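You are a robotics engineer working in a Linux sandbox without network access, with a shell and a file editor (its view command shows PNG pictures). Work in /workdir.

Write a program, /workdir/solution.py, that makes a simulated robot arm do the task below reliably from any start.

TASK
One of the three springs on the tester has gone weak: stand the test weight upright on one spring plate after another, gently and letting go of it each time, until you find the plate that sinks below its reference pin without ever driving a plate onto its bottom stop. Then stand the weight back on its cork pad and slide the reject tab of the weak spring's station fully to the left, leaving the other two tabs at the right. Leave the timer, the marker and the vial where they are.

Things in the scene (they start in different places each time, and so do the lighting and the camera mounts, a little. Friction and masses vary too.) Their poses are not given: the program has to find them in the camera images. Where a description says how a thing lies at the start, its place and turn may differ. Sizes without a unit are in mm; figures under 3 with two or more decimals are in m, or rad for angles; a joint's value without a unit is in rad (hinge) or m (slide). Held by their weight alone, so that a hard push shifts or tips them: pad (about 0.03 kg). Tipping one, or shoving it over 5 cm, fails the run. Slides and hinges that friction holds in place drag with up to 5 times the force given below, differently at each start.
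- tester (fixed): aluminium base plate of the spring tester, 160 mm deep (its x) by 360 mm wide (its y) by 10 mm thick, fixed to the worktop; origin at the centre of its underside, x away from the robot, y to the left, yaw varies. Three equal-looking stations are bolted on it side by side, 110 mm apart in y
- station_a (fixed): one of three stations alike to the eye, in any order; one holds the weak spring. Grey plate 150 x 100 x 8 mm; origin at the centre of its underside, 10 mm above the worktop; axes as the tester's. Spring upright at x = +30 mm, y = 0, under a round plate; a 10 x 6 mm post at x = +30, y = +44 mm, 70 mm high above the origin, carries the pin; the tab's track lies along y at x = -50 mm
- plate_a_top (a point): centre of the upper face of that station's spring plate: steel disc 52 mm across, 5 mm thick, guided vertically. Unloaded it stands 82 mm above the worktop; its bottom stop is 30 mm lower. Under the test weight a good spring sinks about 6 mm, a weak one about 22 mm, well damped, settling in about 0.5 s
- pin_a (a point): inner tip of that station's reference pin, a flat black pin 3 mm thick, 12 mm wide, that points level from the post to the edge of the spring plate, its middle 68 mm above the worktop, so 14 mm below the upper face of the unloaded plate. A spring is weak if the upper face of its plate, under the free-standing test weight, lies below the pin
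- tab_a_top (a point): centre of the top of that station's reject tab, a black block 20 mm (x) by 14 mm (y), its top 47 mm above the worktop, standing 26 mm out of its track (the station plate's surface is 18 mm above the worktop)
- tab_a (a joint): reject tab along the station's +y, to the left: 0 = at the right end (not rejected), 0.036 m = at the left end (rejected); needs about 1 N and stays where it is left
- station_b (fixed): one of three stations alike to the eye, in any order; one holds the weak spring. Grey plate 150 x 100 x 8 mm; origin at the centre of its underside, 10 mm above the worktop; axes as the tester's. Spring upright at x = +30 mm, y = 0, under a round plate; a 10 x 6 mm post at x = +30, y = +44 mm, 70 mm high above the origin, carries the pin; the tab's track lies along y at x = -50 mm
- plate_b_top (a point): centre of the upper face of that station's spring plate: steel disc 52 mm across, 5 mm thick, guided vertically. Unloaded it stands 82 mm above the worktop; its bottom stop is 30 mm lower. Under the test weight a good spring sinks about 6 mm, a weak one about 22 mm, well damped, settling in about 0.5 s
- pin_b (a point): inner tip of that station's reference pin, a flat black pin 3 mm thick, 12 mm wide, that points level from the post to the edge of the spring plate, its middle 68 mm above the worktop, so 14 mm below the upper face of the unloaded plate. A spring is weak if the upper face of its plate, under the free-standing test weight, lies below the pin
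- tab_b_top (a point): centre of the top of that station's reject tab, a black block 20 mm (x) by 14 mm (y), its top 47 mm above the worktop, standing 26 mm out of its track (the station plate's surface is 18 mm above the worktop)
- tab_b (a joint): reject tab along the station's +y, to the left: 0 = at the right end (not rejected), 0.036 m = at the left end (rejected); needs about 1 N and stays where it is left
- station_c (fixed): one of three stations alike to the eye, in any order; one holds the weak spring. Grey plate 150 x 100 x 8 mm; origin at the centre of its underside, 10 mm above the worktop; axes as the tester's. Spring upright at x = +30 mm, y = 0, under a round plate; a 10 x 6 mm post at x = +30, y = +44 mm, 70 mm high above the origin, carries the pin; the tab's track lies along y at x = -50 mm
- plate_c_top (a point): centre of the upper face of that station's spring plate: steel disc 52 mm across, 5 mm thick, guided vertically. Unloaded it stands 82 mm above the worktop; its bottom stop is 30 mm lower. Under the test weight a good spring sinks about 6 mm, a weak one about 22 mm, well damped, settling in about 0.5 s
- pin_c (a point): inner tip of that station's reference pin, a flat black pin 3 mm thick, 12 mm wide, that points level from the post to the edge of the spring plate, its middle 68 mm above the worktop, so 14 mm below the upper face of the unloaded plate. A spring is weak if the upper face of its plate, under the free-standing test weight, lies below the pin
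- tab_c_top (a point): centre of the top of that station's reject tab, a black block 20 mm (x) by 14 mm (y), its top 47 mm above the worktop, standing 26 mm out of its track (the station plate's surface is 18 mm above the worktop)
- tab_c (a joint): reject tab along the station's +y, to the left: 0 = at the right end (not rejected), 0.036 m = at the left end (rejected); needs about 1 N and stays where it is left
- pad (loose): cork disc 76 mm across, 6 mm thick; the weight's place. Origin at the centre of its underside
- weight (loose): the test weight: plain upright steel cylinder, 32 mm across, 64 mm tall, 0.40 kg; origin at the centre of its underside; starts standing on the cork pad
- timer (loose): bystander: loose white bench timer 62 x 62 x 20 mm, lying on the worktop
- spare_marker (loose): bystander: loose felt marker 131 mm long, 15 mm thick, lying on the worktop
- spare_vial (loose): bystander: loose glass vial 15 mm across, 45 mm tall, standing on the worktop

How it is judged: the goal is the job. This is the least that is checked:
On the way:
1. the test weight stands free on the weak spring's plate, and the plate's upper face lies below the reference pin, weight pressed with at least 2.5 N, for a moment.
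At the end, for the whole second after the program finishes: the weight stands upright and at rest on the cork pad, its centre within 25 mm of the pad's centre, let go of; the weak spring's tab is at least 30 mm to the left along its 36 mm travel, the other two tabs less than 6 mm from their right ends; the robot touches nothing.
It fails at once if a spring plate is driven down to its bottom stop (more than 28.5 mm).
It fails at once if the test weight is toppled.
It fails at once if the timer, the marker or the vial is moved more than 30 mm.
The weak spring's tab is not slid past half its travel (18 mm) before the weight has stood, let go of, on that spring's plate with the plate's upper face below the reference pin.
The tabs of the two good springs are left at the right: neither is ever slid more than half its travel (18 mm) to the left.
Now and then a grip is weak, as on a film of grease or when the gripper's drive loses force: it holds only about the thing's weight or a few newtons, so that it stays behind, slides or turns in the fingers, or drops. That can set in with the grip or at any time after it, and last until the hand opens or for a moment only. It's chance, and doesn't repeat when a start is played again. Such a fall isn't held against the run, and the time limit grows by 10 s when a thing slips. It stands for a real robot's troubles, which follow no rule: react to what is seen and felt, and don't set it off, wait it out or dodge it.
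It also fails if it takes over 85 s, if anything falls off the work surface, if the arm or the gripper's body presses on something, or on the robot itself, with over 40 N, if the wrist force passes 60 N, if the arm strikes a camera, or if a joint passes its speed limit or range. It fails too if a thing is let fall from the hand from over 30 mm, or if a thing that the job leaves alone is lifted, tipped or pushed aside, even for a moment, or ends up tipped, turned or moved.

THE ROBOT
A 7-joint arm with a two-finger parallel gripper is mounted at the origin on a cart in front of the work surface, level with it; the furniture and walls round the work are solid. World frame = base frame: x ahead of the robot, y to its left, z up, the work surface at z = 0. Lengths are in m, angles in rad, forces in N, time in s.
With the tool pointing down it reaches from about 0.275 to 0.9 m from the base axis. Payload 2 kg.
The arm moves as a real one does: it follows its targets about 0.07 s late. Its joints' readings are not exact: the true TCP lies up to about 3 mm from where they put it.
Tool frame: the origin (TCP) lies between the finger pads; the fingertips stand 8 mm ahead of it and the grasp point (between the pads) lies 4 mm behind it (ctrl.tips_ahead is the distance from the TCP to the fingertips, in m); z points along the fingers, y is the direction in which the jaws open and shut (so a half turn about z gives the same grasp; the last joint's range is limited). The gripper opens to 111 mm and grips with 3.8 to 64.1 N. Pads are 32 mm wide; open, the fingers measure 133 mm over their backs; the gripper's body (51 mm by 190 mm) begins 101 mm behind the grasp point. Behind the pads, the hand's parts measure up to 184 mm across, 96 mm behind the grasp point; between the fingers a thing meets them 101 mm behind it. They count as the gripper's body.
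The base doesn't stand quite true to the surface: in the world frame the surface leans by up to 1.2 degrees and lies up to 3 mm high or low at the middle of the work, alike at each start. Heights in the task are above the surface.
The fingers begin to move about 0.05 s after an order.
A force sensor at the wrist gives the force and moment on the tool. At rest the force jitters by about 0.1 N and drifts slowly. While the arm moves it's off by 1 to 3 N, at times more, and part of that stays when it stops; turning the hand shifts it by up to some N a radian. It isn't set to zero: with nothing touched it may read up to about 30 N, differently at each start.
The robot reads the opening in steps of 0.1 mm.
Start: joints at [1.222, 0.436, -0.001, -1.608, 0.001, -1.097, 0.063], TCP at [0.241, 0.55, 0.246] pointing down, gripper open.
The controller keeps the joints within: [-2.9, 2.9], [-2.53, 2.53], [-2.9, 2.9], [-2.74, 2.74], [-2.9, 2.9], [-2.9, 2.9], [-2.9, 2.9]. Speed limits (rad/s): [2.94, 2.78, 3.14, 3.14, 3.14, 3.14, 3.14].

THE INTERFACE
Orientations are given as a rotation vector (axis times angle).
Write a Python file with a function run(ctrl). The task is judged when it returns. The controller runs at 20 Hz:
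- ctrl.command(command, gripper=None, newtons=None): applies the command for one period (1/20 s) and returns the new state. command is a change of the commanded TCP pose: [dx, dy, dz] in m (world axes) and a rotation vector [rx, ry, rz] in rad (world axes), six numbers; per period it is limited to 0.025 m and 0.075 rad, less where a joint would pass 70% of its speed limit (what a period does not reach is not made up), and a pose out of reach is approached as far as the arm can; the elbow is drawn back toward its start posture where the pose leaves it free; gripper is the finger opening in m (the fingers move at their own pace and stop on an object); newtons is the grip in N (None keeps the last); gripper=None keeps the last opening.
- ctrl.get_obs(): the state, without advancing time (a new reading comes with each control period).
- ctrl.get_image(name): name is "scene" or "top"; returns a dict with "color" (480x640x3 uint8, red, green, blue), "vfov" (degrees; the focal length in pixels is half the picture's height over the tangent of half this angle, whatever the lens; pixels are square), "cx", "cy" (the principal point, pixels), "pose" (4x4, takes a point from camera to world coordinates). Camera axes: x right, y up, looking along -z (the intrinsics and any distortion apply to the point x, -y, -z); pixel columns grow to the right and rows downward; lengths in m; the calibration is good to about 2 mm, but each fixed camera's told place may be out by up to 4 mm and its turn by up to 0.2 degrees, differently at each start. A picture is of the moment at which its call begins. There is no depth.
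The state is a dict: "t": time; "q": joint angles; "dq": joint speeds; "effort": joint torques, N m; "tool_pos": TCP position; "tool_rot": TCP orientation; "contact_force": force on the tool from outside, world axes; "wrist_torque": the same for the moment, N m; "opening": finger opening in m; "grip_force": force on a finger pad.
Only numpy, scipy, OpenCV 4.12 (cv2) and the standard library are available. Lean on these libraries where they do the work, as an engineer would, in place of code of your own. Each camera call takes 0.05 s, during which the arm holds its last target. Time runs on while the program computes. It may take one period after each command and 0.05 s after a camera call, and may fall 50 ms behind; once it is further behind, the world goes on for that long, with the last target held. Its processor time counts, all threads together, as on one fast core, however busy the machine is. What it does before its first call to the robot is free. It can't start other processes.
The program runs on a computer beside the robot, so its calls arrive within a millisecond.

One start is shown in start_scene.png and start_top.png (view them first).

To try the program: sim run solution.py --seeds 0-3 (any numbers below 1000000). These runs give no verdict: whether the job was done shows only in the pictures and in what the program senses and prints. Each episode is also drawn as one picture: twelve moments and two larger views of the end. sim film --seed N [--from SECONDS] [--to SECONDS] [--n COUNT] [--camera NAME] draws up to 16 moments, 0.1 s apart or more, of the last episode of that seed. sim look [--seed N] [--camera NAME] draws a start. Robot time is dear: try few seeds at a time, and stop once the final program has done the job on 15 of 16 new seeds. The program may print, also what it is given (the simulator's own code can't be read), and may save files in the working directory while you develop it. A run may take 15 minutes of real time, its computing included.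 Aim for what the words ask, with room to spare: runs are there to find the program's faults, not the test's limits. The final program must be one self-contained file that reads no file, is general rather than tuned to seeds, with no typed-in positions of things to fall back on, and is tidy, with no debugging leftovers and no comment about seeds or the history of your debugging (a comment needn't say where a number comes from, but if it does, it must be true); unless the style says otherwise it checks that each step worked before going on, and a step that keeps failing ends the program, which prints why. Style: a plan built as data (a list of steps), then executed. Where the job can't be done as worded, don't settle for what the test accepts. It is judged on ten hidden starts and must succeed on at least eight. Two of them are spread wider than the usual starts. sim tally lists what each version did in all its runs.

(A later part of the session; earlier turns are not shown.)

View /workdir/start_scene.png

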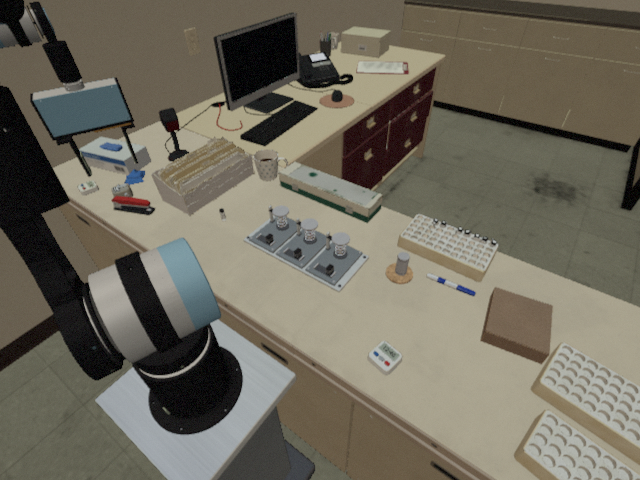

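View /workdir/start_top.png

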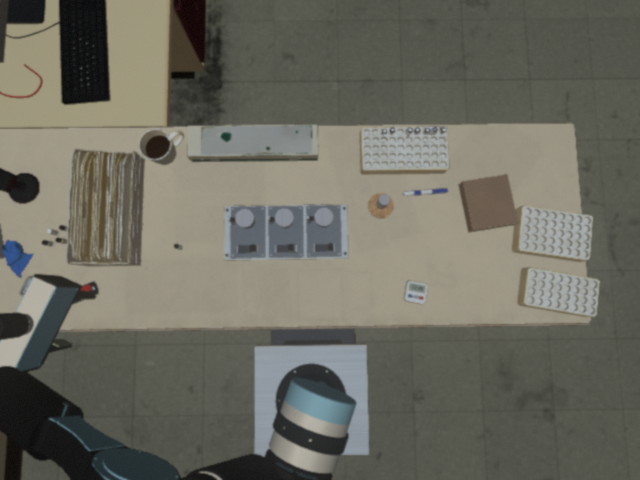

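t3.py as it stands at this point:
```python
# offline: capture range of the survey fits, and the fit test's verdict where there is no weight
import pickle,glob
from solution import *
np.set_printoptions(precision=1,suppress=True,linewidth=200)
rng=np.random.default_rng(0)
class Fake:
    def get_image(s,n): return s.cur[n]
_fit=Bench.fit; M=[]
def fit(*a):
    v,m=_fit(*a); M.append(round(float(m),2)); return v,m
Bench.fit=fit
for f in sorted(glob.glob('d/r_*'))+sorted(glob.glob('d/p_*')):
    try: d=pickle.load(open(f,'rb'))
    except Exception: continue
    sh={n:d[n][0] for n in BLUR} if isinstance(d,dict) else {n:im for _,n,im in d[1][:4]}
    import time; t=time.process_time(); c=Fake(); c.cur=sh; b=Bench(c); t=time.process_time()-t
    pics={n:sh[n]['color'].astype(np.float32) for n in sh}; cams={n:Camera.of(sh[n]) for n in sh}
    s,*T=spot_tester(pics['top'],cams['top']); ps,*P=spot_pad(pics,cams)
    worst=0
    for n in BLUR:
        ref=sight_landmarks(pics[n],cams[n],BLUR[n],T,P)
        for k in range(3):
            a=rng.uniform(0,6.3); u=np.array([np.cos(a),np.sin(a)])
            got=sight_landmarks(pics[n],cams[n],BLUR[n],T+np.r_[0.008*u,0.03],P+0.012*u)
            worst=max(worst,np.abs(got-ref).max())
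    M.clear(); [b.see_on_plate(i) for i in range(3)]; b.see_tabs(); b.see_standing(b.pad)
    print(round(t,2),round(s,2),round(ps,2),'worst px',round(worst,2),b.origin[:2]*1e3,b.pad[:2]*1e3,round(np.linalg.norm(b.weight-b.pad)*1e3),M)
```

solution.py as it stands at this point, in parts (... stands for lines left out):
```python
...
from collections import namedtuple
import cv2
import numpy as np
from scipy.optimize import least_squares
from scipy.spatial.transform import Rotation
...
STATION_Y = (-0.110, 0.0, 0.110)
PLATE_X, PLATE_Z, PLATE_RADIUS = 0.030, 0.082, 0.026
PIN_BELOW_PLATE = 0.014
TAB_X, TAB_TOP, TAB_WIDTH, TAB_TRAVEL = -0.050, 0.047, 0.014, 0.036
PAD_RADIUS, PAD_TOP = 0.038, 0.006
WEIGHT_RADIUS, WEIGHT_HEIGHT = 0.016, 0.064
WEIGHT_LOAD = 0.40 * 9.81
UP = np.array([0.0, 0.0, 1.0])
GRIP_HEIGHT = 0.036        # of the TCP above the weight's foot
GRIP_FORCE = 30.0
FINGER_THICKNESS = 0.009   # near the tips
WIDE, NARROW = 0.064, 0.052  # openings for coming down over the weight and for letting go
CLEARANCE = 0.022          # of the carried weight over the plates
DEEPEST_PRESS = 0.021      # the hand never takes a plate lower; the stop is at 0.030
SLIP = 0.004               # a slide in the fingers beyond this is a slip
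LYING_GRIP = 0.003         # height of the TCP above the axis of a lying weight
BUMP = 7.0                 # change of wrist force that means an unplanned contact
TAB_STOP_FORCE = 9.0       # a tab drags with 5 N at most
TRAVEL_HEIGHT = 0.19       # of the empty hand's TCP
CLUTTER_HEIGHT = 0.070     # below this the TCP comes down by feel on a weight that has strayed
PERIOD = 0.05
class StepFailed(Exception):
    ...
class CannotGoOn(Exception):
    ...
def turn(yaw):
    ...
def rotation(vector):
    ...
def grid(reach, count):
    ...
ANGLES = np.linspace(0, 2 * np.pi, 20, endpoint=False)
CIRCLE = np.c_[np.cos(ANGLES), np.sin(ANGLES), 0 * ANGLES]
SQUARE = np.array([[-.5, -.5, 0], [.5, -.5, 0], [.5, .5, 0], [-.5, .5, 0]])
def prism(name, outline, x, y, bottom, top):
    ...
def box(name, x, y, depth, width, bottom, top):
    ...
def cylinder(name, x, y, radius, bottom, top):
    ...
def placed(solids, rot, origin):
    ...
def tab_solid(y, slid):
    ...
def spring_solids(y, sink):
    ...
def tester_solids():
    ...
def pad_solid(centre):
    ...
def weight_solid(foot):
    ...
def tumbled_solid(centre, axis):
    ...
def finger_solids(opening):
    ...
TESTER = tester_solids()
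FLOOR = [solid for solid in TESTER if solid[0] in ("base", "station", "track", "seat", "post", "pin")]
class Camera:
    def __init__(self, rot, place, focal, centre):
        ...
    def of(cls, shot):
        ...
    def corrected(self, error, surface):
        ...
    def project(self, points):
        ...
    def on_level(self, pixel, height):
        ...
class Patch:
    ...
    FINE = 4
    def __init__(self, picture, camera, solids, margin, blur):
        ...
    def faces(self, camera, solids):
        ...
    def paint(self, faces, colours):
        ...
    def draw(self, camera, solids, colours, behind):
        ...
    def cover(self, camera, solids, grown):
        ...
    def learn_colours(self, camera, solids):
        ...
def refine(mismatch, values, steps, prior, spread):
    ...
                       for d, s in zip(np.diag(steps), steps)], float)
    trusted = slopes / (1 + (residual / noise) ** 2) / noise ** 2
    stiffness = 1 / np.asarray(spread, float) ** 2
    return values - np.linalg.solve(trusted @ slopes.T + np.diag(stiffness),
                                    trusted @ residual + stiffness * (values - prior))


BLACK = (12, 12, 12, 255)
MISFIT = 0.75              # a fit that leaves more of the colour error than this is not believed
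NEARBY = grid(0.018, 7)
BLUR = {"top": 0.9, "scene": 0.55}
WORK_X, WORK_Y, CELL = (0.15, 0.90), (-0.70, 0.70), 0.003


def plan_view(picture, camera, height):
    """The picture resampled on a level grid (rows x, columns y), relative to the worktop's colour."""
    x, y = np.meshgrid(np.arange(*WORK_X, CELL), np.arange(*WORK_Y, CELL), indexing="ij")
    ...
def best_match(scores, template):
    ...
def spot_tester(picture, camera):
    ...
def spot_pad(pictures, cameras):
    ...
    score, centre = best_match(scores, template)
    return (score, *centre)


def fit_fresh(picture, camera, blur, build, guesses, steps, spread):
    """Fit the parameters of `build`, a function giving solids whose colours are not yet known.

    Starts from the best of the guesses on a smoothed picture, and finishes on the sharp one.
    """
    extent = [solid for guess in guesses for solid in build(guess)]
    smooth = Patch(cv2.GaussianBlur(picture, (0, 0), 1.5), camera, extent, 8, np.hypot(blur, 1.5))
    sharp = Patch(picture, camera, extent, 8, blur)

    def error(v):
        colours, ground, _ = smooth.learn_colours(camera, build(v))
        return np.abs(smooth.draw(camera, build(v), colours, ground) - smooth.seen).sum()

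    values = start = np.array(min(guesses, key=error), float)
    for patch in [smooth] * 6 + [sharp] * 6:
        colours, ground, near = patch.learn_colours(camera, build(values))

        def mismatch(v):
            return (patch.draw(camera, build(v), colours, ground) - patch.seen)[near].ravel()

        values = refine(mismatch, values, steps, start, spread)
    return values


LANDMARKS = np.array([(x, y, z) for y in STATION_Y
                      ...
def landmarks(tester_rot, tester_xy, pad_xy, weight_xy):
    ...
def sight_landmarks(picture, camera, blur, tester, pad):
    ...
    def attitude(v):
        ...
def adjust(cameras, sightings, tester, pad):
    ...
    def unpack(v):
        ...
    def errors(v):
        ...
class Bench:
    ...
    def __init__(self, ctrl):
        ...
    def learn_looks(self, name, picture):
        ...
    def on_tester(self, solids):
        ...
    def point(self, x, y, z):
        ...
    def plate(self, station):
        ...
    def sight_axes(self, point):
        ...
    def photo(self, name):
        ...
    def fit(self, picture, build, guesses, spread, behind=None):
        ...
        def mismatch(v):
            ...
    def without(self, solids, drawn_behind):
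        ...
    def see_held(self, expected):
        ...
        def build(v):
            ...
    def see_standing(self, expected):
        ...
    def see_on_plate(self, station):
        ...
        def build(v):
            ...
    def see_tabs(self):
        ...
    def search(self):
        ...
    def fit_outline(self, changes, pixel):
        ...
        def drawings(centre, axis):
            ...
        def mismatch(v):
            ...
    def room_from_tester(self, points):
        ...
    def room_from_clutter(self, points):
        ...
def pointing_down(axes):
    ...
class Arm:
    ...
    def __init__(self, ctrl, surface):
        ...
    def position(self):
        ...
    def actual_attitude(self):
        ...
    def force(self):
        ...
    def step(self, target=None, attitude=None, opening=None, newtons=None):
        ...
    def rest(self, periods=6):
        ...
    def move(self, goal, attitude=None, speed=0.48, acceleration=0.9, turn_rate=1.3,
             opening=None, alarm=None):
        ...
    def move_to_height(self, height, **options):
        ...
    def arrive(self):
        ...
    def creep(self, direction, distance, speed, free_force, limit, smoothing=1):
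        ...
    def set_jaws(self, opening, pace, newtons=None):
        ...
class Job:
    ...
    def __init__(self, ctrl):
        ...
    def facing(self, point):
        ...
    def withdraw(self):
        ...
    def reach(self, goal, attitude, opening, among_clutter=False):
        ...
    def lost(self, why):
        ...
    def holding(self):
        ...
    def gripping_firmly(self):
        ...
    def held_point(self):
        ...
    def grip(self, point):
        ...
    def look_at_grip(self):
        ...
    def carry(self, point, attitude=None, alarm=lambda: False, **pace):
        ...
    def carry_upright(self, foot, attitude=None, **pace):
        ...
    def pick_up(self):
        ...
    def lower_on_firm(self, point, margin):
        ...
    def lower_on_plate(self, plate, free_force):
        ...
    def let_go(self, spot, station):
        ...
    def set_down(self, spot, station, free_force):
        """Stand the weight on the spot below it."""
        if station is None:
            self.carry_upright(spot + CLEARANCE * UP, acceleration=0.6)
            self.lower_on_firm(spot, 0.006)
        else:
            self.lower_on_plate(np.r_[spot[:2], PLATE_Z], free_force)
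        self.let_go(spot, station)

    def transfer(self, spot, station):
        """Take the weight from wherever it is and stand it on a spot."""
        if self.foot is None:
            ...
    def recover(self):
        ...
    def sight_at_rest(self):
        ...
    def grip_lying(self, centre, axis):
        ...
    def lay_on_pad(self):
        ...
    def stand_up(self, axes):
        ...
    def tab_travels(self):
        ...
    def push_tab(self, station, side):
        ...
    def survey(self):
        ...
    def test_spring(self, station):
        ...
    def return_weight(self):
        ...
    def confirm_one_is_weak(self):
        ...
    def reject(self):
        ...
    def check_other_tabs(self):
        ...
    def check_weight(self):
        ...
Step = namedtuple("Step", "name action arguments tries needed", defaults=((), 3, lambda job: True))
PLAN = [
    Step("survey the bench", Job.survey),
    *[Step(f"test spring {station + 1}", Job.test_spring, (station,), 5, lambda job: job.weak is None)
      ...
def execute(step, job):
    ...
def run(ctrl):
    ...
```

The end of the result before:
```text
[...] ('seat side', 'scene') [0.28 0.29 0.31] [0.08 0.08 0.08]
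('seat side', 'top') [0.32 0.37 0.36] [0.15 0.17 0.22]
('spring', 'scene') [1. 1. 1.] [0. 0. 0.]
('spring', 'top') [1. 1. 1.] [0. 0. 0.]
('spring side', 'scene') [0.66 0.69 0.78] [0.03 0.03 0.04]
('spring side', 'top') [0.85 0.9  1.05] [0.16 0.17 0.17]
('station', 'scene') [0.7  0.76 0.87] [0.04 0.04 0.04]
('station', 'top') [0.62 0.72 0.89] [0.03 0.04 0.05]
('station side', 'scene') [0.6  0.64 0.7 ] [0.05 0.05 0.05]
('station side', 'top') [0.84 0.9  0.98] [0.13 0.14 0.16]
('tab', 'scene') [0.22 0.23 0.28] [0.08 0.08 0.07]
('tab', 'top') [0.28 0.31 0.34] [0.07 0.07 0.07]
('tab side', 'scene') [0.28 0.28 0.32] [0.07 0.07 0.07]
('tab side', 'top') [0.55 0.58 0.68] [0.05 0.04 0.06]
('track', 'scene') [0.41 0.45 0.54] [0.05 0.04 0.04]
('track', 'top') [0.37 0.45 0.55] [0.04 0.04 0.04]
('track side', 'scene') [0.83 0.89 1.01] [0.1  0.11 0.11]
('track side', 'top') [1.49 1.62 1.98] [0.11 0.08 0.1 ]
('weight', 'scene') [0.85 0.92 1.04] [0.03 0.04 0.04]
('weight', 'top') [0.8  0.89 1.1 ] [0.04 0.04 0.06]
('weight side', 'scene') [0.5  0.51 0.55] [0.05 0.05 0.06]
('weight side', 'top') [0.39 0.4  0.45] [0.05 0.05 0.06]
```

```bash
cd /workdir; python3 - <<'E'
s=open('solution.py').read()
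def rep(a,b,n=1):
    global s
    assert s.count(a)==n,(s.count(a),a)
    s=s.replace(a,b)
rep('''    Starts from the best of the guesses on a smoothed picture, and finishes on the sharp one.
''','''    Starts from the best of the guesses on a smoothed picture, with typical colours where there
    are any, and finishes on the sharp picture with the colours seen in it.
''')
rep('''    def error(v):
        colours, ground, _ = smooth.learn_colours(camera, build(v))
''','''    def looks(patch, v):
        colours, ground, near = patch.learn_colours(camera, build(v))
        if patch is smooth:
            colours.update({name: (*map(float, ground * tint), 255) for name, tint in TINTS.items()})
        return colours, ground, near

    def error(v):
        colours, ground, _ = looks(smooth, v)
''')
rep("        colours, ground, near = patch.learn_colours(camera, build(values))\n","        colours, ground, near = looks(patch, values)\n")
rep("BLACK = (12, 12, 12, 255)\n",'''BLACK = (12, 12, 12, 255)
TINTS = {"pad": (0.88, 0.73, 0.62), "pad side": (0.64, 0.56, 0.50),    # as shares of the worktop's colour
         "weight": (0.82, 0.90, 1.07), "weight side": (0.45, 0.46, 0.50)}
''')
open('solution.py','w').write(s)
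E
OMP_NUM_THREADS=1 python3 t3.py | cut -c1-120
```

```text
1.05 0.9 0.7 worst px 0.02 [456.5 169.3] [ 463.6 -283.2] 9 [1.49, 1.62, 1.73, 0.24, 0.21, 0.27, 0.12]
0.99 0.86 0.67 worst px 0.02 [538.7  83. ] [ 555.7 -370.7] 7 [1.64, 2.14, 1.32, 0.26, 0.26, 0.31, 0.13]
0.97 0.82 0.74 worst px 0.03 [564.7  68. ] [ 480.  -313.1] 10 [2.15, 1.87, 2.04, 0.22, 0.25, 0.26, 0.12]
0.99 0.86 0.71 worst px 0.03 [542.  113.3] [ 542.8 -196.1] 10 [1.45, 2.08, 1.37, 0.19, 0.2, 0.28, 0.12]
1.07 0.83 0.76 worst px 0.02 [522.6   5.2] [ 537.1 -276.1] 4 [1.63, 1.74, 1.38, 0.22, 0.25, 0.25, 0.12]
0.98 0.88 0.77 worst px 0.02 [547.1  90.5] [ 536.5 -222.2] 9 [1.7, 1.51, 1.88, 0.2, 0.29, 0.22, 0.12]
1.01 0.87 0.79 worst px 0.07 [549.1  13.8] [ 445.7 -236.5] 8 [1.86, 1.72, 1.63, 0.24, 0.25, 0.29, 0.14]
1.01 0.8 0.76 worst px 0.02 [475.8  84.5] [ 471.1 -317.8] 7 [1.49, 1.63, 1.68, 0.26, 0.24, 0.25, 0.1]
1.04 0.88 0.72 worst px 0.03 [528.3  39.4] [ 445.3 -301. ] 10 [1.14, 1.21, 1.81, 0.2, 0.19, 0.22, 0.17]
0.99 0.84 0.7 worst px 0.04 [553.7  17. ] [ 411.4 -237.4] 11 [1.45, 2.3, 1.59, 0.23, 0.24, 0.27, 0.1]
1.08 0.86 0.77 worst px 0.03 [492.5  84.9] [ 400.1 -402.8] 1 [2.88, 2.66, 2.35, 0.27, 0.31, 0.29, 0.25]
1.02 0.84 0.68 worst px 0.02 [499.8  91.7] [ 435.6 -299.2] 9 [1.36, 2.06, 1.98, 0.23, 0.24, 0.3, 0.17]
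1.06 0.87 0.77 worst px 0.03 [538.2  45.8] [ 495.7 -347. ] 1 [1.91, 1.18, 1.13, 0.22, 0.2, 0.2, 0.19]
0.99 0.8 0.7 worst px 0.04 [528.6 191.1] [ 555.9 -295.4] 11 [3.41, 2.56, 2.26, 0.26, 0.57, 0.44, 0.13]
1.04 0.84 0.68 worst px 0.02 [499.8  91.7] [ 435.6 -299.2] 9 [1.36, 2.06, 1.98, 0.23, 0.24, 0.3, 0.17]
1.09 0.85 0.77 worst px 0.02 [511.   29.2] [ 383.2 -412.5] 6 [1.48, 1.48, 1.7, 0.28, 0.24, 0.25, 0.17]
1.02 0.85 0.64 worst px 0.05 [522.8 193. ] [ 457.2 -398.9] 6 [2.54, 2.0, 6.51, 0.27, 0.32, 0.39, 0.21]
1.05 0.87 0.7 worst px 0.04 [486.5  30.5] [ 483.2 -263.8] 1 [1.3, 1.48, 2.11, 0.25, 0.23, 0.29, 0.13]
1.04 0.87 0.61 worst px 0.02 [523.8  95.8] [ 385.9 -414. ] 10 [1.9, 2.2, 1.85, 0.24, 0.28, 0.25, 0.22]
1.07 0.9 0.7 worst px 0.02 [456.5 169.3] [ 463.6 -283.3] 9 [1.5, 1.67, 1.73, 0.25, 0.2, 0.28, 0.12]
1.03 0.82 0.74 worst px 0.04 [564.7  68. ] [ 480.  -313.1] 10 [2.19, 1.88, 2.04, 0.21, 0.24, 0.26, 0.11]
1.02 0.86 0.67 worst px 0.02 [538.7  83. ] [ 555.7 -370.6] 7 [1.65, 2.62, 1.34, 0.27, 0.26, 0.3, 0.13]
1.05 0.76 0.71 worst px 0.05 [528.2  84.5] [ 470.  -249.7] 8 [1.44, 2.08, 1.33, 0.2, 0.23, 0.24, 0.1]
1.07 0.87 0.79 worst px 0.09 [549.1  13.8] [ 445.8 -236.5] 8 [1.87, 1.72, 1.58, 0.25, 0.25, 0.29, 0.14]
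1.01 0.86 0.71 worst px 0.04 [542.  113.3] [ 542.8 -196.1] 10 [1.46, 2.05, 1.37, 0.23, 0.21, 0.28, 0.12]
1.11 0.83 0.76 worst px 0.02 [522.6   5.2] [ 537.2 -276.1] 4 [1.61, 1.73, 1.37, 0.22, 0.24, 0.25, 0.12]
1.03 0.88 0.77 worst px 0.03 [547.1  90.5] [ 536.5 -222.1] 9 [1.7, 1.51, 1.86, 0.2, 0.29, 0.24, 0.12]
```

```bash
cd /workdir; python3 - <<'E'
s=open('solution.py').read()
a='''            self.lower_on_firm(spot, 0.006)
        else:
            self.lower_on_plate(np.r_[spot[:2], PLATE_Z], free_force)
        self.let_go(spot, station)
'''
assert a in s
s=s.replace(a,'''            self.lower_on_firm(spot, 0.006)
        else:
            self.lower_on_plate(np.r_[spot[:2], PLATE_Z], free_force)
        felt_height = self.held_point()[2]
        self.let_go(spot, station)
        if abs(self.foot[2] - felt_height) > 0.009:
            self.lost("the weight is not seen at the height where it was felt to stand")
''')
open('solution.py','w').write(s)
E
cat solution.py
```

```bash
cd /workdir; cat solution.py devtail.py drop.py > dev.py; sim run dev.py --seeds 16,20,21 | grep -v -e 'blob.* 0.0$' -e drawn
```

```text
"""Find the weak spring on the tester with the test weight, and set its reject tab.

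Things are located by fitting drawings of their known shapes to the camera pictures.
Positions are in the worktop's frame, which is measured too. The weight is set down by
feel, and the job itself is the list of steps in PLAN.
"""
from collections import namedtuple

import cv2
import numpy as np
from scipy.optimize import least_squares
from scipy.spatial.transform import Rotation

cv2.setNumThreads(1)

# Sizes from the task description, in metres; heights are above the worktop.
STATION_Y = (-0.110, 0.0, 0.110)
PLATE_X, PLATE_Z, PLATE_RADIUS = 0.030, 0.082, 0.026
PIN_BELOW_PLATE = 0.014
TAB_X, TAB_TOP, TAB_WIDTH, TAB_TRAVEL = -0.050, 0.047, 0.014, 0.036
PAD_RADIUS, PAD_TOP = 0.038, 0.006
WEIGHT_RADIUS, WEIGHT_HEIGHT = 0.016, 0.064
WEIGHT_LOAD = 0.40 * 9.81
UP = np.array([0.0, 0.0, 1.0])

GRIP_HEIGHT = 0.036        # of the TCP above the weight's foot
GRIP_FORCE = 30.0
FINGER_THICKNESS = 0.009   # near the tips
WIDE, NARROW = 0.064, 0.052  # openings for coming down over the weight and for letting go
CLEARANCE = 0.022          # of the carried weight over the plates
DEEPEST_PRESS = 0.021      # the hand never takes a plate lower; the stop is at 0.030
SLIP = 0.004               # a slide in the fingers beyond this is a slip
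LYING_GRIP = 0.003         # height of the TCP above the axis of a lying weight
BUMP = 7.0                 # change of wrist force that means an unplanned contact
TAB_STOP_FORCE = 9.0       # a tab drags with 5 N at most
TRAVEL_HEIGHT = 0.19       # of the empty hand's TCP
CLUTTER_HEIGHT = 0.070     # below this the TCP comes down by feel on a weight that has strayed
PERIOD = 0.05


class StepFailed(Exception):
    """A step's check did not hold; the step may be tried again."""


class CannotGoOn(Exception):
    """Trying again would not help."""


# ---------------------------------------------------------------- geometry

def turn(yaw):
    c, s = np.cos(yaw), np.sin(yaw)
    return np.array([[c, -s, 0.0], [s, c, 0.0], [0.0, 0.0, 1.0]])


def rotation(vector):
    return cv2.Rodrigues(np.asarray(vector, float))[0]


def grid(reach, count):
    """Level shifts of up to `reach` either way, `count` by `count` of them."""
    line = np.linspace(-reach, reach, count)
    return np.array([(x, y) for x in line for y in line])


ANGLES = np.linspace(0, 2 * np.pi, 20, endpoint=False)
CIRCLE = np.c_[np.cos(ANGLES), np.sin(ANGLES), 0 * ANGLES]
SQUARE = np.array([[-.5, -.5, 0], [.5, -.5, 0], [.5, .5, 0], [-.5, .5, 0]])


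def prism(name, outline, x, y, bottom, top):
    """A convex solid: its name and its corners, lower face first."""
    return name, np.vstack([outline + (x, y, bottom), outline + (x, y, top)])


def box(name, x, y, depth, width, bottom, top):
    return prism(name, SQUARE * (depth, width, 0), x, y, bottom, top)


def cylinder(name, x, y, radius, bottom, top):
    return prism(name, CIRCLE * radius, x, y, bottom, top)


def placed(solids, rot, origin):
    return [(name, corners @ rot.T + origin) for name, corners in solids]


def tab_solid(y, slid):
    return box("tab", TAB_X, y - TAB_TRAVEL / 2 + slid, 0.020, TAB_WIDTH, 0.021, TAB_TOP)


def spring_solids(y, sink):
    top = PLATE_Z - sink
    return [cylinder("spring", PLATE_X, y, 0.014, 0.021, top - 0.005),
            cylinder("plate", PLATE_X, y, PLATE_RADIUS, top - 0.005, top)]


def tester_solids():
    """The unloaded tester in its own frame, in drawing order (back to front)."""
    solids = [box("base", 0, 0, 0.160, 0.360, 0, 0.010)]
    for y in STATION_Y[::-1]:
        solids += [box("station", 0, y, 0.150, 0.100, 0.010, 0.018),
                   box("track", TAB_X, y, 0.024, 0.052, 0.018, 0.020),
                   cylinder("seat", PLATE_X, y, 0.019, 0.018, 0.021)]
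    for y in STATION_Y[::-1]:
        solids += [box("post", PLATE_X, y + 0.044, 0.010, 0.006, 0.018, 0.080),
                   box("pin", PLATE_X, y + 0.035, 0.012, 0.013, 0.0665, 0.0695),
                   *spring_solids(y, 0.0), tab_solid(y, 0.0)]
    return solids


def pad_solid(centre):
    return cylinder("pad", centre[0], centre[1], PAD_RADIUS, 0, PAD_TOP)


def weight_solid(foot):
    return cylinder("weight", foot[0], foot[1], WEIGHT_RADIUS, foot[2], foot[2] + WEIGHT_HEIGHT)


def tumbled_solid(centre, axis):
    """The weight in any attitude."""
    rot = Rotation.align_vectors([axis], [UP])[0].as_matrix()
    return placed([weight_solid((0, 0, -WEIGHT_HEIGHT / 2))], rot, centre)[0]


def finger_solids(opening):
    """Both fingers, seen edge on, about the foot of a weight that they hold."""
    return [box("finger", 0, side * (opening + FINGER_THICKNESS) / 2, 0.024, FINGER_THICKNESS,
                GRIP_HEIGHT, GRIP_HEIGHT + 0.07) for side in (-1, 1)]


TESTER = tester_solids()
FLOOR = [solid for solid in TESTER if solid[0] in ("base", "station", "track", "seat", "post", "pin")]


# ------------------------------------------------- drawing and model fitting

class Camera:
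    def __init__(self, rot, place, focal, centre):
        self.rot, self.place, self.focal, self.centre = rot, place, focal, centre

    @classmethod
    def of(cls, shot):
        focal = shot["color"].shape[0] / 2 / np.tan(np.radians(shot["vfov"]) / 2)
        pose = np.asarray(shot["pose"], float)
        return cls(pose[:3, :3], pose[:3, 3], focal, np.array([shot["cx"], shot["cy"]]))

    def corrected(self, error, surface):
        """This camera, less its mounting error, in the frame of the worktop."""
        rot, origin = surface
        return Camera(rot.T @ rotation(error[3:]) @ self.rot,
                      rot.T @ (self.place + error[:3] - origin), self.focal, self.centre)

    def project(self, points):
        local = (points - self.place) @ self.rot
        return self.centre + self.focal * local[..., :2] * (-1, 1) / local[..., 2:]

    def on_level(self, pixel, height):
        """The point at the given height that is seen at a pixel."""
        ray = self.rot @ np.r_[(np.asarray(pixel) - self.centre) * (1, -1) / self.focal, -1]
        return self.place + ray * (height - self.place[2]) / ray[2]


class Patch:
    """A window of a picture, compared with flat-coloured drawings of solids."""
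    FINE = 4

    def __init__(self, picture, camera, solids, margin, blur):
        pixels = camera.project(np.vstack([corners for _, corners in solids]))
        size = np.array(picture.shape[1::-1])
        self.low = np.clip(np.floor(pixels.min(0)) - margin, 0, size - 8).astype(int)
        self.high = np.clip(np.ceil(pixels.max(0)) + margin, self.low + 8, size).astype(int)
        self.window = np.s_[self.low[1]:self.high[1], self.low[0]:self.high[0]]
        self.seen = picture[self.window]
        self.blur = blur

    def faces(self, camera, solids):
        """Polygons to fill: each solid's outline, then its face nearer the camera."""
        pixels = camera.project(np.vstack([corners for _, corners in solids]))
        fine = np.rint(((pixels - self.low + 0.5) * self.FINE - 0.5) * 16).astype(np.int32)
        start = 0
        for name, corners in solids:
            count = len(corners)
            own = fine[start:start + count]
            start += count
            upper = (corners[-1] - corners[count // 2 - 1]) @ (camera.place - corners[-1]) > 0
            yield name + " side", cv2.convexHull(own)
            yield name, own[count // 2:] if upper else own[:count // 2]

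    def paint(self, faces, colours):
        height, width = self.seen.shape[:2]
        canvas = np.zeros((height * self.FINE, width * self.FINE, 4), np.uint8)
        for name, polygon in faces:
            cv2.fillConvexPoly(canvas, polygon, colours[name], cv2.LINE_8, 4)
        small = cv2.resize(canvas, (width, height), interpolation=cv2.INTER_AREA)
        return cv2.GaussianBlur(small.astype(np.float32), (0, 0), self.blur)

    def draw(self, camera, solids, colours, behind):
        """The picture expected of the solids in front of `behind`."""
        drawn = self.paint(self.faces(camera, solids), colours)
        return drawn[..., :3] + (1 - drawn[..., 3:] / 255) * behind

    def cover(self, camera, solids, grown):
        """Mask of the pixels that the solids cover, grown by some pixels."""
        faces = list(self.faces(camera, solids))
        mask = self.paint(faces, {name: BLACK for name, _ in faces})[..., 3] > 127
        disc = cv2.getStructuringElement(cv2.MORPH_ELLIPSE, (2 * grown + 1,) * 2)
        return cv2.dilate(mask.astype(np.uint8), disc) > 0

    def learn_colours(self, camera, solids):
        """Best colour for each kind of face and for the ground, and the pixels near the solids."""
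        faces = list(self.faces(camera, solids))
        names = sorted({name for name, _ in faces})
        layers = [self.paint(faces, {n: [255 * (n == m) for m in names[i:i + 4]] for n in names})
                  for i in range(0, len(names), 4)]
        shares = np.dstack(layers)[..., :len(names)] / 255
        covered = shares.sum(2)
        near = cv2.dilate((covered > 0.5).astype(np.uint8), np.ones((7, 7))) > 0
        ground = np.median(self.seen[covered < 0.01], axis=0)
        design = shares[near]
        solved = ground + np.linalg.solve(design.T @ design + 0.05 * np.eye(len(names)),
                                          design.T @ (self.seen[near] - ground))
        colours = {n: (*map(float, c), 255) for n, c in zip(names, np.clip(solved, 0, 255))}
        return colours, ground, near


def refine(mismatch, values, steps, prior, spread):
    """One robust Gauss-Newton step on a picture mismatch, with a Gaussian prior."""
    noise = 25.0
    residual = mismatch(values)
    slopes = np.array([(mismatch(values + d) - mismatch(values - d)) / (2 * s)
                       for d, s in zip(np.diag(steps), steps)], float)
    trusted = slopes / (1 + (residual / noise) ** 2) / noise ** 2
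    stiffness = 1 / np.asarray(spread, float) ** 2
    return values - np.linalg.solve(trusted @ slopes.T + np.diag(stiffness),
                                    trusted @ residual + stiffness * (values - prior))


BLACK = (12, 12, 12, 255)
TINTS = {"pad": (0.88, 0.73, 0.62), "pad side": (0.64, 0.56, 0.50),    # as shares of the worktop's colour
         "weight": (0.82, 0.90, 1.07), "weight side": (0.45, 0.46, 0.50)}
MISFIT = 0.75              # a fit that leaves more of the colour error than this is not believed
NEARBY = grid(0.018, 7)
BLUR = {"top": 0.9, "scene": 0.55}
WORK_X, WORK_Y, CELL = (0.15, 0.90), (-0.70, 0.70), 0.003


def plan_view(picture, camera, height):
    """The picture resampled on a level grid (rows x, columns y), relative to the worktop's colour."""
    x, y = np.meshgrid(np.arange(*WORK_X, CELL), np.arange(*WORK_Y, CELL), indexing="ij")
    pixels = camera.project(np.dstack([x, y, np.full_like(x, height)])).astype(np.float32)
    view = cv2.remap(picture, pixels, None, cv2.INTER_LINEAR, borderMode=cv2.BORDER_REPLICATE)
    samples = view[::4, ::4].reshape(-1, 3)
    brightness = samples.sum(1)
    return view / np.median(samples[brightness > np.median(brightness)], axis=0)


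def best_match(scores, template):
    _, score, _, (column, row) = cv2.minMaxLoc(scores)
    return score, np.array([WORK_X[0] + CELL * (row + template.shape[0] // 2),
                            WORK_Y[0] + CELL * (column + template.shape[1] // 2)])


def spot_tester(picture, camera):
    """Rough (score, x, y, yaw) of the tester in the top picture."""
    view = plan_view(picture, camera, 0.018).mean(2).astype(np.float32)
    shades = {"station": 0.62, "track": 0.42, "tab": 0.15, "plate": 0.8, "pin": 0.2}
    found = []
    for yaw in np.radians(np.arange(-45, 46, 3)):
        outline = (SQUARE * (0.19, 0.39, 0)) @ turn(yaw).T
        half = np.ceil(outline.max(0)[:2] / CELL).astype(int)
        template = np.ones(2 * half + 1, np.float32)
        for name, corners in placed(TESTER, turn(yaw), 0):
            if name in shades:
                cells = np.rint((corners[:, :2] / CELL + half)[:, ::-1] * 16).astype(np.int32)
                cv2.fillConvexPoly(template, cv2.convexHull(cells), shades[name], cv2.LINE_8, 4)
        score, centre = best_match(cv2.matchTemplate(view, template, cv2.TM_CCOEFF_NORMED), template)
        found.append((score, *centre, yaw))
    return max(found)


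def spot_pad(pictures, cameras):
    """Rough (score, x, y) of the pad: an orange disc in the same place in both pictures."""
    radius = CELL * np.hypot(*np.mgrid[-17:18, -17:18])
    template = ((radius < PAD_RADIUS) * np.where(radius < WEIGHT_RADIUS, 0.3, 1)).astype(np.float32)
    scores = 0
    for name in pictures:
        view = plan_view(pictures[name], cameras[name], PAD_TOP)
        orange = np.clip(view[..., 0] - view[..., 2], 0.03, 0.3).astype(np.float32)
        likeness = cv2.matchTemplate(orange, template, cv2.TM_CCOEFF_NORMED)
        contrast = cv2.matchTemplate(orange, template, cv2.TM_CCOEFF) / (template.var() * template.size)
        scores = scores + likeness * np.clip(contrast / 0.05, 0, 1) / len(pictures)
    score, centre = best_match(scores, template)
    return (score, *centre)


def fit_fresh(picture, camera, blur, build, guesses, steps, spread):
    """Fit the parameters of `build`, a function giving solids whose colours are not yet known.

    Starts from the best of the guesses on a smoothed picture, with typical colours where there
    are any, and finishes on the sharp picture with the colours seen in it.
    """
    extent = [solid for guess in guesses for solid in build(guess)]
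    smooth = Patch(cv2.GaussianBlur(picture, (0, 0), 1.5), camera, extent, 8, np.hypot(blur, 1.5))
    sharp = Patch(picture, camera, extent, 8, blur)

    def looks(patch, v):
        colours, ground, near = patch.learn_colours(camera, build(v))
        if patch is smooth:
            colours.update({name: (*map(float, ground * tint), 255) for name, tint in TINTS.items()})
        return colours, ground, near

    def error(v):
        colours, ground, _ = looks(smooth, v)
        return np.abs(smooth.draw(camera, build(v), colours, ground) - smooth.seen).sum()

    values = start = np.array(min(guesses, key=error), float)
    for patch in [smooth] * 6 + [sharp] * 6:
        colours, ground, near = looks(patch, values)

        def mismatch(v):
            return (patch.draw(camera, build(v), colours, ground) - patch.seen)[near].ravel()

        values = refine(mismatch, values, steps, start, spread)
    return values


LANDMARKS = np.array([(x, y, z) for y in STATION_Y
                      for x, z in ((PLATE_X, 0.050), (TAB_X, 0.020))])


def landmarks(tester_rot, tester_xy, pad_xy, weight_xy):
    return np.vstack([LANDMARKS @ tester_rot.T + (*tester_xy, 0), (*pad_xy, PAD_TOP),
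                      (*weight_xy, PAD_TOP + WEIGHT_HEIGHT / 2)])


def sight_landmarks(picture, camera, blur, tester, pad):
    """Pixels of the landmarks in one picture."""
    def attitude(v):
        return turn(v[2]) @ rotation([v[3], 0, 0])

< truncated lines 342-698 >
...   def held_point(self):
        return self.arm.position + self.arm.attitude.apply(self.in_hand)

    def grip(self, point):
        """Close the fingers gently on the weight, of which `point` is then the one kept track of."""
        arm = self.arm
        arm.set_jaws(2 * WEIGHT_RADIUS - 0.004, 0.06, GRIP_FORCE)
        arm.step(opening=0.0)
        arm.rest(3)
        if not self.holding():
            arm.set_jaws(NARROW, 0.2)
            self.lost("the fingers did not close on the weight")
        self.in_hand = arm.attitude.inv().apply(point - arm.position)

    def look_at_grip(self):
        """See where the upright weight is in the fingers; returns how far it has slid down."""
        expected = self.held_point()
        foot = self.bench.see_held(expected) if self.holding() else None
        if foot is None:
            return 0.0
        self.in_hand = self.arm.attitude.inv().apply(foot - self.arm.position)
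        return expected[2] - foot[2]

    def carry(self, point, attitude=None, alarm=lambda: False, **pace):
        """Move the held weight to a point; returns False if `alarm` cut that short."""
        attitude = self.arm.attitude if attitude is None else attitude
        done = self.arm.move(point - attitude.apply(self.in_hand), attitude,
                             alarm=lambda: not self.holding() or alarm(), **pace)
        if not self.holding():
            self.arm.set_jaws(0.0 if self.arm.state["opening"] < 2 * WEIGHT_RADIUS else WIDE, 0.2)
            self.lost("the weight fell from the fingers")
        return done

    def carry_upright(self, foot, attitude=None, **pace):
        """Carry the weight to a point and look at it there, making up for any slide in the fingers.

        Returns the force at the wrist with the weight hanging free.
        """
        arm = self.arm
        for _ in range(3):
            free_force = arm.force
            done = self.carry(foot, attitude, lambda: np.linalg.norm(arm.force - free_force) > BUMP, **pace)
            if not done:
                print("the weight bumped into something")
                self.carry(self.held_point() + CLEARANCE * UP)
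            force = arm.arrive()
            slid = self.look_at_grip()
            if slid > SLIP:
                print(f"the weight slid {1000 * slid:.0f} mm in the fingers")
                self.carry(self.held_point() + slid * UP, acceleration=0.3)
                force = arm.rest()
            if done:
                return force
        raise CannotGoOn("the weight keeps bumping into something")

    def pick_up(self):
        """Grip the standing weight and lift it just clear, checking that it comes along."""
        arm = self.arm
        goal = self.foot + GRIP_HEIGHT * UP
        if not self.around:
            strayed = self.station is None and np.linalg.norm(self.foot - self.bench.pad) > PAD_RADIUS
            if not self.reach(goal, self.facing(goal), NARROW if strayed else WIDE, strayed):
                self.lost("the fingers met something on the way down")
            arm.arrive()
        elif abs(goal[2] - arm.position[2]) > 0.003:
            arm.move_to_height(goal[2], acceleration=0.4)
        empty_force = arm.rest(4)
        self.grip(self.foot)
        lift = 0.010 + (0 if self.station is None else PLATE_Z - self.foot[2])
        arm.move(arm.target + lift * UP, speed=0.08, acceleration=0.4)
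        load = (empty_force - arm.rest(8))[2]
        slid = self.look_at_grip()
        if slid > SLIP or load < 0.6 * WEIGHT_LOAD or not self.gripping_firmly():
            if self.holding():
                arm.creep(-UP, lift, 0.008, empty_force, -0.5)
            self.let_go(self.foot, self.station)
            raise StepFailed(f"the grip was weak: it bore {load:.1f} N, and the weight slid {1000 * slid:.0f} mm")
        self.load = np.clip(load, 0.75 * WEIGHT_LOAD, 1.25 * WEIGHT_LOAD)

    def lower_on_firm(self, point, margin):
        """Lower the held weight by feel onto a firm support, within `margin` of the point's height."""
        self.carry(point + margin * UP, speed=0.15, acceleration=0.4)
        if not self.arm.creep(-UP, 2 * margin + 0.002, 0.005, self.arm.rest(8), 0.5 * self.load):
            print("felt no support, though the weight is as low as it can be")

    def lower_on_plate(self, plate, free_force):
        """Lower the held weight onto a spring plate, following it down until the spring bears it."""
        arm = self.arm
        self.carry(plate + 0.007 * UP, speed=0.1, acceleration=0.3)
        arm.creep(-UP, 0.007 + DEEPEST_PRESS, 0.012, free_force, 0.97 * self.load, smoothing=3)
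        if (arm.rest(4) - free_force)[2] < 0.4 * self.load:
            raise StepFailed("the plate does not bear the weight")

    def let_go(self, spot, station):
        """Open the fingers, and see that the weight stands."""
        arm, bench = self.arm, self.bench
        released = self.held_point()
        arm.set_jaws(NARROW, 0.08)
        arm.rest(12)
        foot = bench.see_standing(spot) if station is None else bench.see_on_plate(station)
        if foot is None:
            self.lost("the weight is not standing where it was put")
        self.foot, self.station, self.in_hand = foot, station, None
        self.around = np.linalg.norm((foot - released)[:2]) < 0.007

    def set_down(self, spot, station, free_force):
        """Stand the weight on the spot below it."""
        if station is None:
            self.carry_upright(spot + CLEARANCE * UP, acceleration=0.6)
            self.lower_on_firm(spot, 0.006)
        else:
            self.lower_on_plate(np.r_[spot[:2], PLATE_Z], free_force)
        felt_height = self.held_point()[2]
        self.let_go(spot, station)
        if abs(self.foot[2] - felt_height) > 0.009:
            self.lost("the weight is not seen at the height where it was felt to stand")

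    def transfer(self, spot, station):
        """Take the weight from wherever it is and stand it on a spot."""
        if self.foot is None:
            self.recover()
        height = PLATE_Z + CLEARANCE
        if self.in_hand is None:
            if self.station == station and np.linalg.norm((self.foot - spot)[:2]) < 0.010:
                return
            self.pick_up()
            free_force = self.carry_upright(np.r_[self.held_point()[:2], height], acceleration=0.6)
            if not self.gripping_firmly():
                self.set_down(self.foot, self.station, free_force)
                raise StepFailed("the grip weakened on the way up")
        else:
            self.carry_upright(np.r_[self.held_point()[:2], height], acceleration=0.6)
        free_force = self.carry_upright(np.r_[spot[:2], height], self.facing(spot), acceleration=0.7)
        self.set_down(spot, station, free_force)

    # After a fall

    def recover(self):
        """Find the weight again, and stand it up if it is lying."""
        arm, bench = self.arm, self.bench
        self.withdraw()
        arm.rest()
        for station in range(len(STATION_Y)):
            foot = bench.see_on_plate(station)
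            if foot is not None and foot[2] < PLATE_Z - 0.003:
                self.foot, self.station = foot, station
                return
        arm.move(*arm.home, opening=WIDE)
        arm.arrive()
        centre, axis = self.sight_at_rest()
        if abs(axis[2]) > 0.9 and centre[2] < PLATE_Z:
            self.foot = bench.see_standing(centre - WEIGHT_HEIGHT / 2 * UP)
        elif abs(axis[2]) < 0.6 and centre[2] < PLATE_Z - 0.020:
            print("the weight is lying; standing it up on its pad")
            self.grip_lying(np.r_[centre[:2], max(centre[2], WEIGHT_RADIUS)], axis)
            self.stand_up(self.lay_on_pad())
        else:
            raise CannotGoOn("the fallen weight leans on or lies on top of something")
        if self.foot is None:
            self.lost("cannot see the weight standing")

    def sight_at_rest(self):
        previous = self.bench.search()
        for _ in range(5):
            self.arm.rest(6)
            pose = self.bench.search()
            if previous and pose and np.linalg.norm(pose[0] - previous[0]) < 0.002:
                return pose
            previous = pose
        raise StepFailed("cannot see the weight at rest anywhere")

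    def grip_lying(self, centre, axis):
        """Grip the lying weight from above, at the point along it that leaves the fingers most room."""
        bench = self.bench
        axis = axis * np.sign(axis @ turn(np.pi / 4) @ np.r_[centre[:2], 0])    # spares the last joint
        across = np.cross(UP, axis) / np.linalg.norm(axis[:2])
        axes = np.c_[axis, across, np.cross(axis, across)]
        opening = 2 * WEIGHT_RADIUS + 0.014
        fingers = np.array([axes @ (x, side * y, 0) for x in (-0.016, 0, 0.016) for side in (-1, 1)
                            for y in (opening / 2, opening / 2 + FINGER_THICKNESS)])
        points = [centre + along * axis + LYING_GRIP * UP for along in (0, -0.011, 0.011, -0.022, 0.022)]
        points = [p for p in points if bench.room_from_tester(p + fingers) > 0]
        points.sort(key=lambda p: -min(bench.room_from_clutter(p + fingers), 0.006))
        if not any(self.reach(point, pointing_down(axes), opening, True) for point in points[:3]):
            raise CannotGoOn("the fallen weight lies where the fingers cannot get round it")
        self.grip(centre)

    def lay_on_pad(self):
        """Lay the held weight on the pad, across the arm's reach; returns its axes there."""
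        arm, pad = self.arm, self.bench.pad
        axes = turn(np.arctan2(pad[1], pad[0]) + np.pi / 2)
        height = PLATE_Z + CLEARANCE + WEIGHT_RADIUS
        self.carry(np.r_[self.held_point()[:2], height])
        self.carry(np.r_[pad[:2], height], pointing_down(axes))
        self.lower_on_firm(pad + WEIGHT_RADIUS * UP, 0.007)
        arm.set_jaws(2 * WEIGHT_RADIUS + 0.010, 0.06)
        return axes

    def stand_up(self, axes):
        """Grip the weight lying on the pad with the hand leaning one way, and lean it the other way."""
        arm, bench = self.arm, self.bench
        lean = np.pi / 4 * np.sign(axes[:, 0] @ (bench.pad - bench.origin))
        lying, standing = (pointing_down(axes @ rotation([0, angle, 0])) for angle in (lean, -lean))
        centre = self.held_point()
        arm.move(centre + 0.012 * UP, lying, turn_rate=0.8)
        arm.creep(-UP, 0.010, 0.008, arm.arrive(), 2.0)    # until the fingertips touch the pad
        arm.move(arm.target + 0.002 * UP)
        self.grip(centre)
        self.carry(centre + 0.036 * UP)
        self.carry(centre + 0.036 * UP, standing, turn_rate=1.0)
        arm.arrive()
        self.lower_on_firm(bench.pad + WEIGHT_HEIGHT / 2 * UP, 0.010)
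        arm.set_jaws(WIDE, 0.08)
        self.in_hand = None
        self.withdraw()
        arm.move(np.r_[bench.pad[:2], TRAVEL_HEIGHT], self.facing(bench.pad))
        self.foot = bench.see_standing(bench.pad)

    # The tabs

    def tab_travels(self):
        return self.bench.see_tabs() - self.tabs_at_start

    def push_tab(self, station, side):
        """Push a tab to its left (+1) or right (-1) end with the shut fingers, feeling for the stop."""
        arm, bench = self.arm, self.bench
        way, gap = side * bench.axes[:, 1], 0.013
        behind = TAB_TRAVEL / 2 + TAB_WIDTH / 2 + FINGER_THICKNESS + gap
        start = bench.point(TAB_X, STATION_Y[station], TAB_TOP - 0.013 + self.ctrl.tips_ahead) - behind * way
        if not self.reach(start, pointing_down(bench.axes), 0.0):
            raise StepFailed("the fingers met something beside the tab")
        free_force = arm.arrive()
        stopped = (arm.creep(way, gap + TAB_TRAVEL - 0.010, 0.030, free_force, TAB_STOP_FORCE)
                   or arm.creep(way, 0.020, 0.012, free_force, TAB_STOP_FORCE))
        arm.move(arm.target - 0.008 * way)
        self.withdraw()
        arm.rest(4)
        if not stopped:
            raise StepFailed("did not feel the tab reach its end")

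    # The steps of the plan

    def survey(self):
        self.bench = Bench(self.ctrl)
        self.arm = Arm(self.ctrl, self.bench.surface)
        self.foot = self.bench.weight
        self.tabs_at_start = np.nan_to_num(self.bench.see_tabs()).clip(-0.003, 0.003)

    def test_spring(self, station):
        self.transfer(self.bench.plate(station), station)
        sink = PLATE_Z - self.foot[2]
        print(f"station {station + 1} from the right: the plate sinks {1000 * sink:.0f} mm")
        if sink > PIN_BELOW_PLATE:
            self.weak = station

    def return_weight(self):
        self.transfer(self.bench.pad, None)
        if np.linalg.norm(self.foot - self.bench.pad) > 0.012:
            raise StepFailed("the weight stands off the middle of the pad")

    def confirm_one_is_weak(self):
        if self.weak is None:
            self.withdraw()
            raise CannotGoOn("no plate sank below its pin")

    def reject(self):
        self.push_tab(self.weak, +1)
        if self.tab_travels()[self.weak] < TAB_TRAVEL - 0.004:
            raise StepFailed("the tab is short of its left end")

    def check_other_tabs(self):
        travels = self.tab_travels()
        print("tabs, from the right station on (mm):", np.round(1000 * travels))
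        for station, travel in enumerate(travels):
            if station != self.weak and travel > 0.004:
                self.push_tab(station, -1)
                raise StepFailed(f"tab {station + 1} was off its right end, and has been pushed back")

    def check_weight(self):
        foot = self.bench.see_standing(self.bench.pad)
        if foot is None or np.linalg.norm(foot - self.bench.pad) > 0.015:
            raise StepFailed("cannot see the weight on its pad")


# ------------------------------------------------------------------- plan

Step = namedtuple("Step", "name action arguments tries needed", defaults=((), 3, lambda job: True))

PLAN = [
    Step("survey the bench", Job.survey),
    *[Step(f"test spring {station + 1}", Job.test_spring, (station,), 5, lambda job: job.weak is None)
      for station in range(len(STATION_Y))],
    Step("stand the weight on its pad", Job.return_weight, tries=5),
    Step("confirm that a spring is weak", Job.confirm_one_is_weak),
    Step("slide the reject tab", Job.reject),
    Step("check the other tabs", Job.check_other_tabs),
    Step("check the weight", Job.check_weight),
]


def execute(step, job):
    for attempt in range(1, step.tries + 1):
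        try:
            return step.action(job, *step.arguments)
        except StepFailed as reason:
            print(f"{step.name}, try {attempt}: {reason}")
    raise CannotGoOn(f"it failed {step.tries} times")


def run(ctrl):
    job = Job(ctrl)
    for step in PLAN:
        try:
            if step.needed(job):
                execute(step, job)
        except CannotGoOn as reason:
            print(f"stopped at '{step.name}': {reason}")
            return
    print(f"done: station {job.weak + 1} from the right is rejected")
```

```text
seed 16: ran (72.48 s, 1.07 s of it while the program computed)
  peaks (forces smoothed over 0.04 s; joint_speed as a share of its limit): {'wrist_N': 9.26, 'joint_speed': 0.44}
  printed:
       8.2 see_held [ 0.5 -0.1] 0.11
       9.5 see_held [-0.  -0.1] 0.09
       TEST DROP at 10.0 0.1
    test spring 1, try 1: the weight fell from the fingers
       11.3 see_on_plate [-26.4   8.3  20.5] 3.47
       11.3 see_on_plate [-23.6   3.3  22.9] 3.25
       11.3 see_on_plate [ 21.4 -13.4   0.2] 2.76
          blob [365.3 212. ] 0.83
       14.7 search (array([ 510.9, -140.3,   12.9]), array([30.5, 95.1,  4.7]))
          blob [365.3 212.1] 0.83
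       15.2 search (array([ 511. , -140.2,   12.4]), array([30.3, 95.2,  4.3]))
    the weight is lying; standing it up on its pad
       42.0 see_standing [-3.   0.2] 0.12
       46.0 see_held [ 0.5 -0.3] 0.11
       47.3 see_held [0.1 0.3] 0.08
       49.2 see_held [-0.6 -0.4] 0.11
       53.2 see_on_plate [ 1.5  1.5 23.3] 0.1
       release: felt [  0.3   0.4 -20.7] seen [  1.5   1.5 -23.3] load 4.05
    station 1 from the right: the plate sinks 23 mm
       55.5 see_held [-0.1 -0.1] 0.08
       56.2 see_held [-0.3  0.2] 0.11
       58.1 see_held [ 0.6 -0.1] 0.08
       59.4 see_held [ 0.2 -0.7] 0.09
       63.1 see_standing [-1.4  0.2] 0.12
       release: felt [ 0.2  0.4 -2.4] seen [-1.4  0.2  0. ] load 4.05
    tabs, from the right station on (mm): [33. -0. -0.]
       71.0 see_standing [-1.4  0.2] 0.12
    done: station 1 from the right is rejected
    d/r_1799215017223246930.pkl
seed 20: ran (33.02 s, 0.82 s of it while the program computed)
  peaks (forces smoothed over 0.04 s; joint_speed as a share of its limit): {'wrist_N': 11.8, 'joint_speed': 0.48}
  printed:
       8.5 see_held [-0.8  0.7] 0.66
       9.8 see_held [-0.4  0.2] 0.47
       TEST DROP at 11.1 0.9
    test spring 1, try 1: the weight fell from the fingers
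       12.4 see_on_plate [-2.8 -1.5 19.8] 0.71
    station 1 from the right: the plate sinks 20 mm
       16.4 see_held [-1.6  0.1] 0.6
       17.1 see_held [-0.6 -0.2] 0.59
       19.0 see_held [-0.2 -1. ] 0.46
       20.3 see_held [-0.1 -0.4] 0.55
       23.5 see_standing [0.7 0.5] 0.58
       release: felt [0.2 0.4 0.3] seen [0.7 0.5 0. ] load 4.14
    tabs, from the right station on (mm): [34.  0. -0.]
       31.6 see_standing [0.6 0.4] 0.58
    done: station 1 from the right is rejected
    d/r_1799214984578349476.pkl
seed 21: ran (79.71 s, 1.36 s of it while the program computed)
  peaks (forces smoothed over 0.04 s; joint_speed as a share of its limit): {'wrist_N': 10.55, 'joint_speed': 0.56}
  printed:
       8.2 see_held [-0.   0.1] 0.16
       9.5 see_held [-0.3  0.5] 0.14
       TEST DROP at 10.4 0.35
    test spring 1, try 1: the weight fell from the fingers
       11.7 see_on_plate [-23.5  -2.7  21.4] 2.32
       11.7 see_on_plate [-25.2  -5.9  19.8] 2.45
       11.7 see_on_plate [-24.4 -11.2  22.5] 2.24
          blob [333.8 251.8] 0.81
       14.6 search (array([426.1, -65.5,  13.2]), array([-15.5,  98.6,   5.6]))
          blob [333.8 252. ] 0.81
       15.3 search (array([425.4, -66. ,  14.5]), array([-14.4,  98.9,   3.3]))
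    the weight is lying; standing it up on its pad
       42.1 see_standing [4.9 3. ] 0.15
       46.1 see_held [-0.1 -0.5] 0.15
       47.4 see_held [-0.4  0.7] 0.14
       49.4 see_held [0.  1.5] 0.13
       52.4 see_on_plate [0.  0.7 5.5] 0.13
       release: felt [ 0.3  0.4 -7.4] seen [ 0.   0.7 -5.5] load 3.83
    station 1 from the right: the plate sinks 5 mm
       54.1 see_held [-0.1 -0.7] 0.15
       54.9 see_held [-0.2 -0.8] 0.12
       56.2 see_held [-0.6  1.4] 0.12
       60.3 see_on_plate [ 0.4  1.5 22. ] 0.17
       release: felt [  0.2   0.5 -20.7] seen [  0.4   1.5 -22. ] load 4.15
    station 2 from the right: the plate sinks 22 mm
       62.3 see_held [-0.3 -0.3] 0.13
       63.1 see_held [-0.3  0.1] 0.11
       65.3 see_held [ 0.3 -2.8] 0.12
       66.5 see_held [ 0.3 -0.9] 0.14
       70.1 see_standing [-0.9  0.8] 0.16
       release: felt [ 0.2  0.4 -1.4] seen [-0.9  0.8  0. ] load 3.99
    tabs, from the right station on (mm): [-0. 34. -0.]
       78.3 see_standing [-0.9  0.8] 0.15
    done: station 2 from the right is rejected
    d/r_1799215029147906500.pkl
3 run
```

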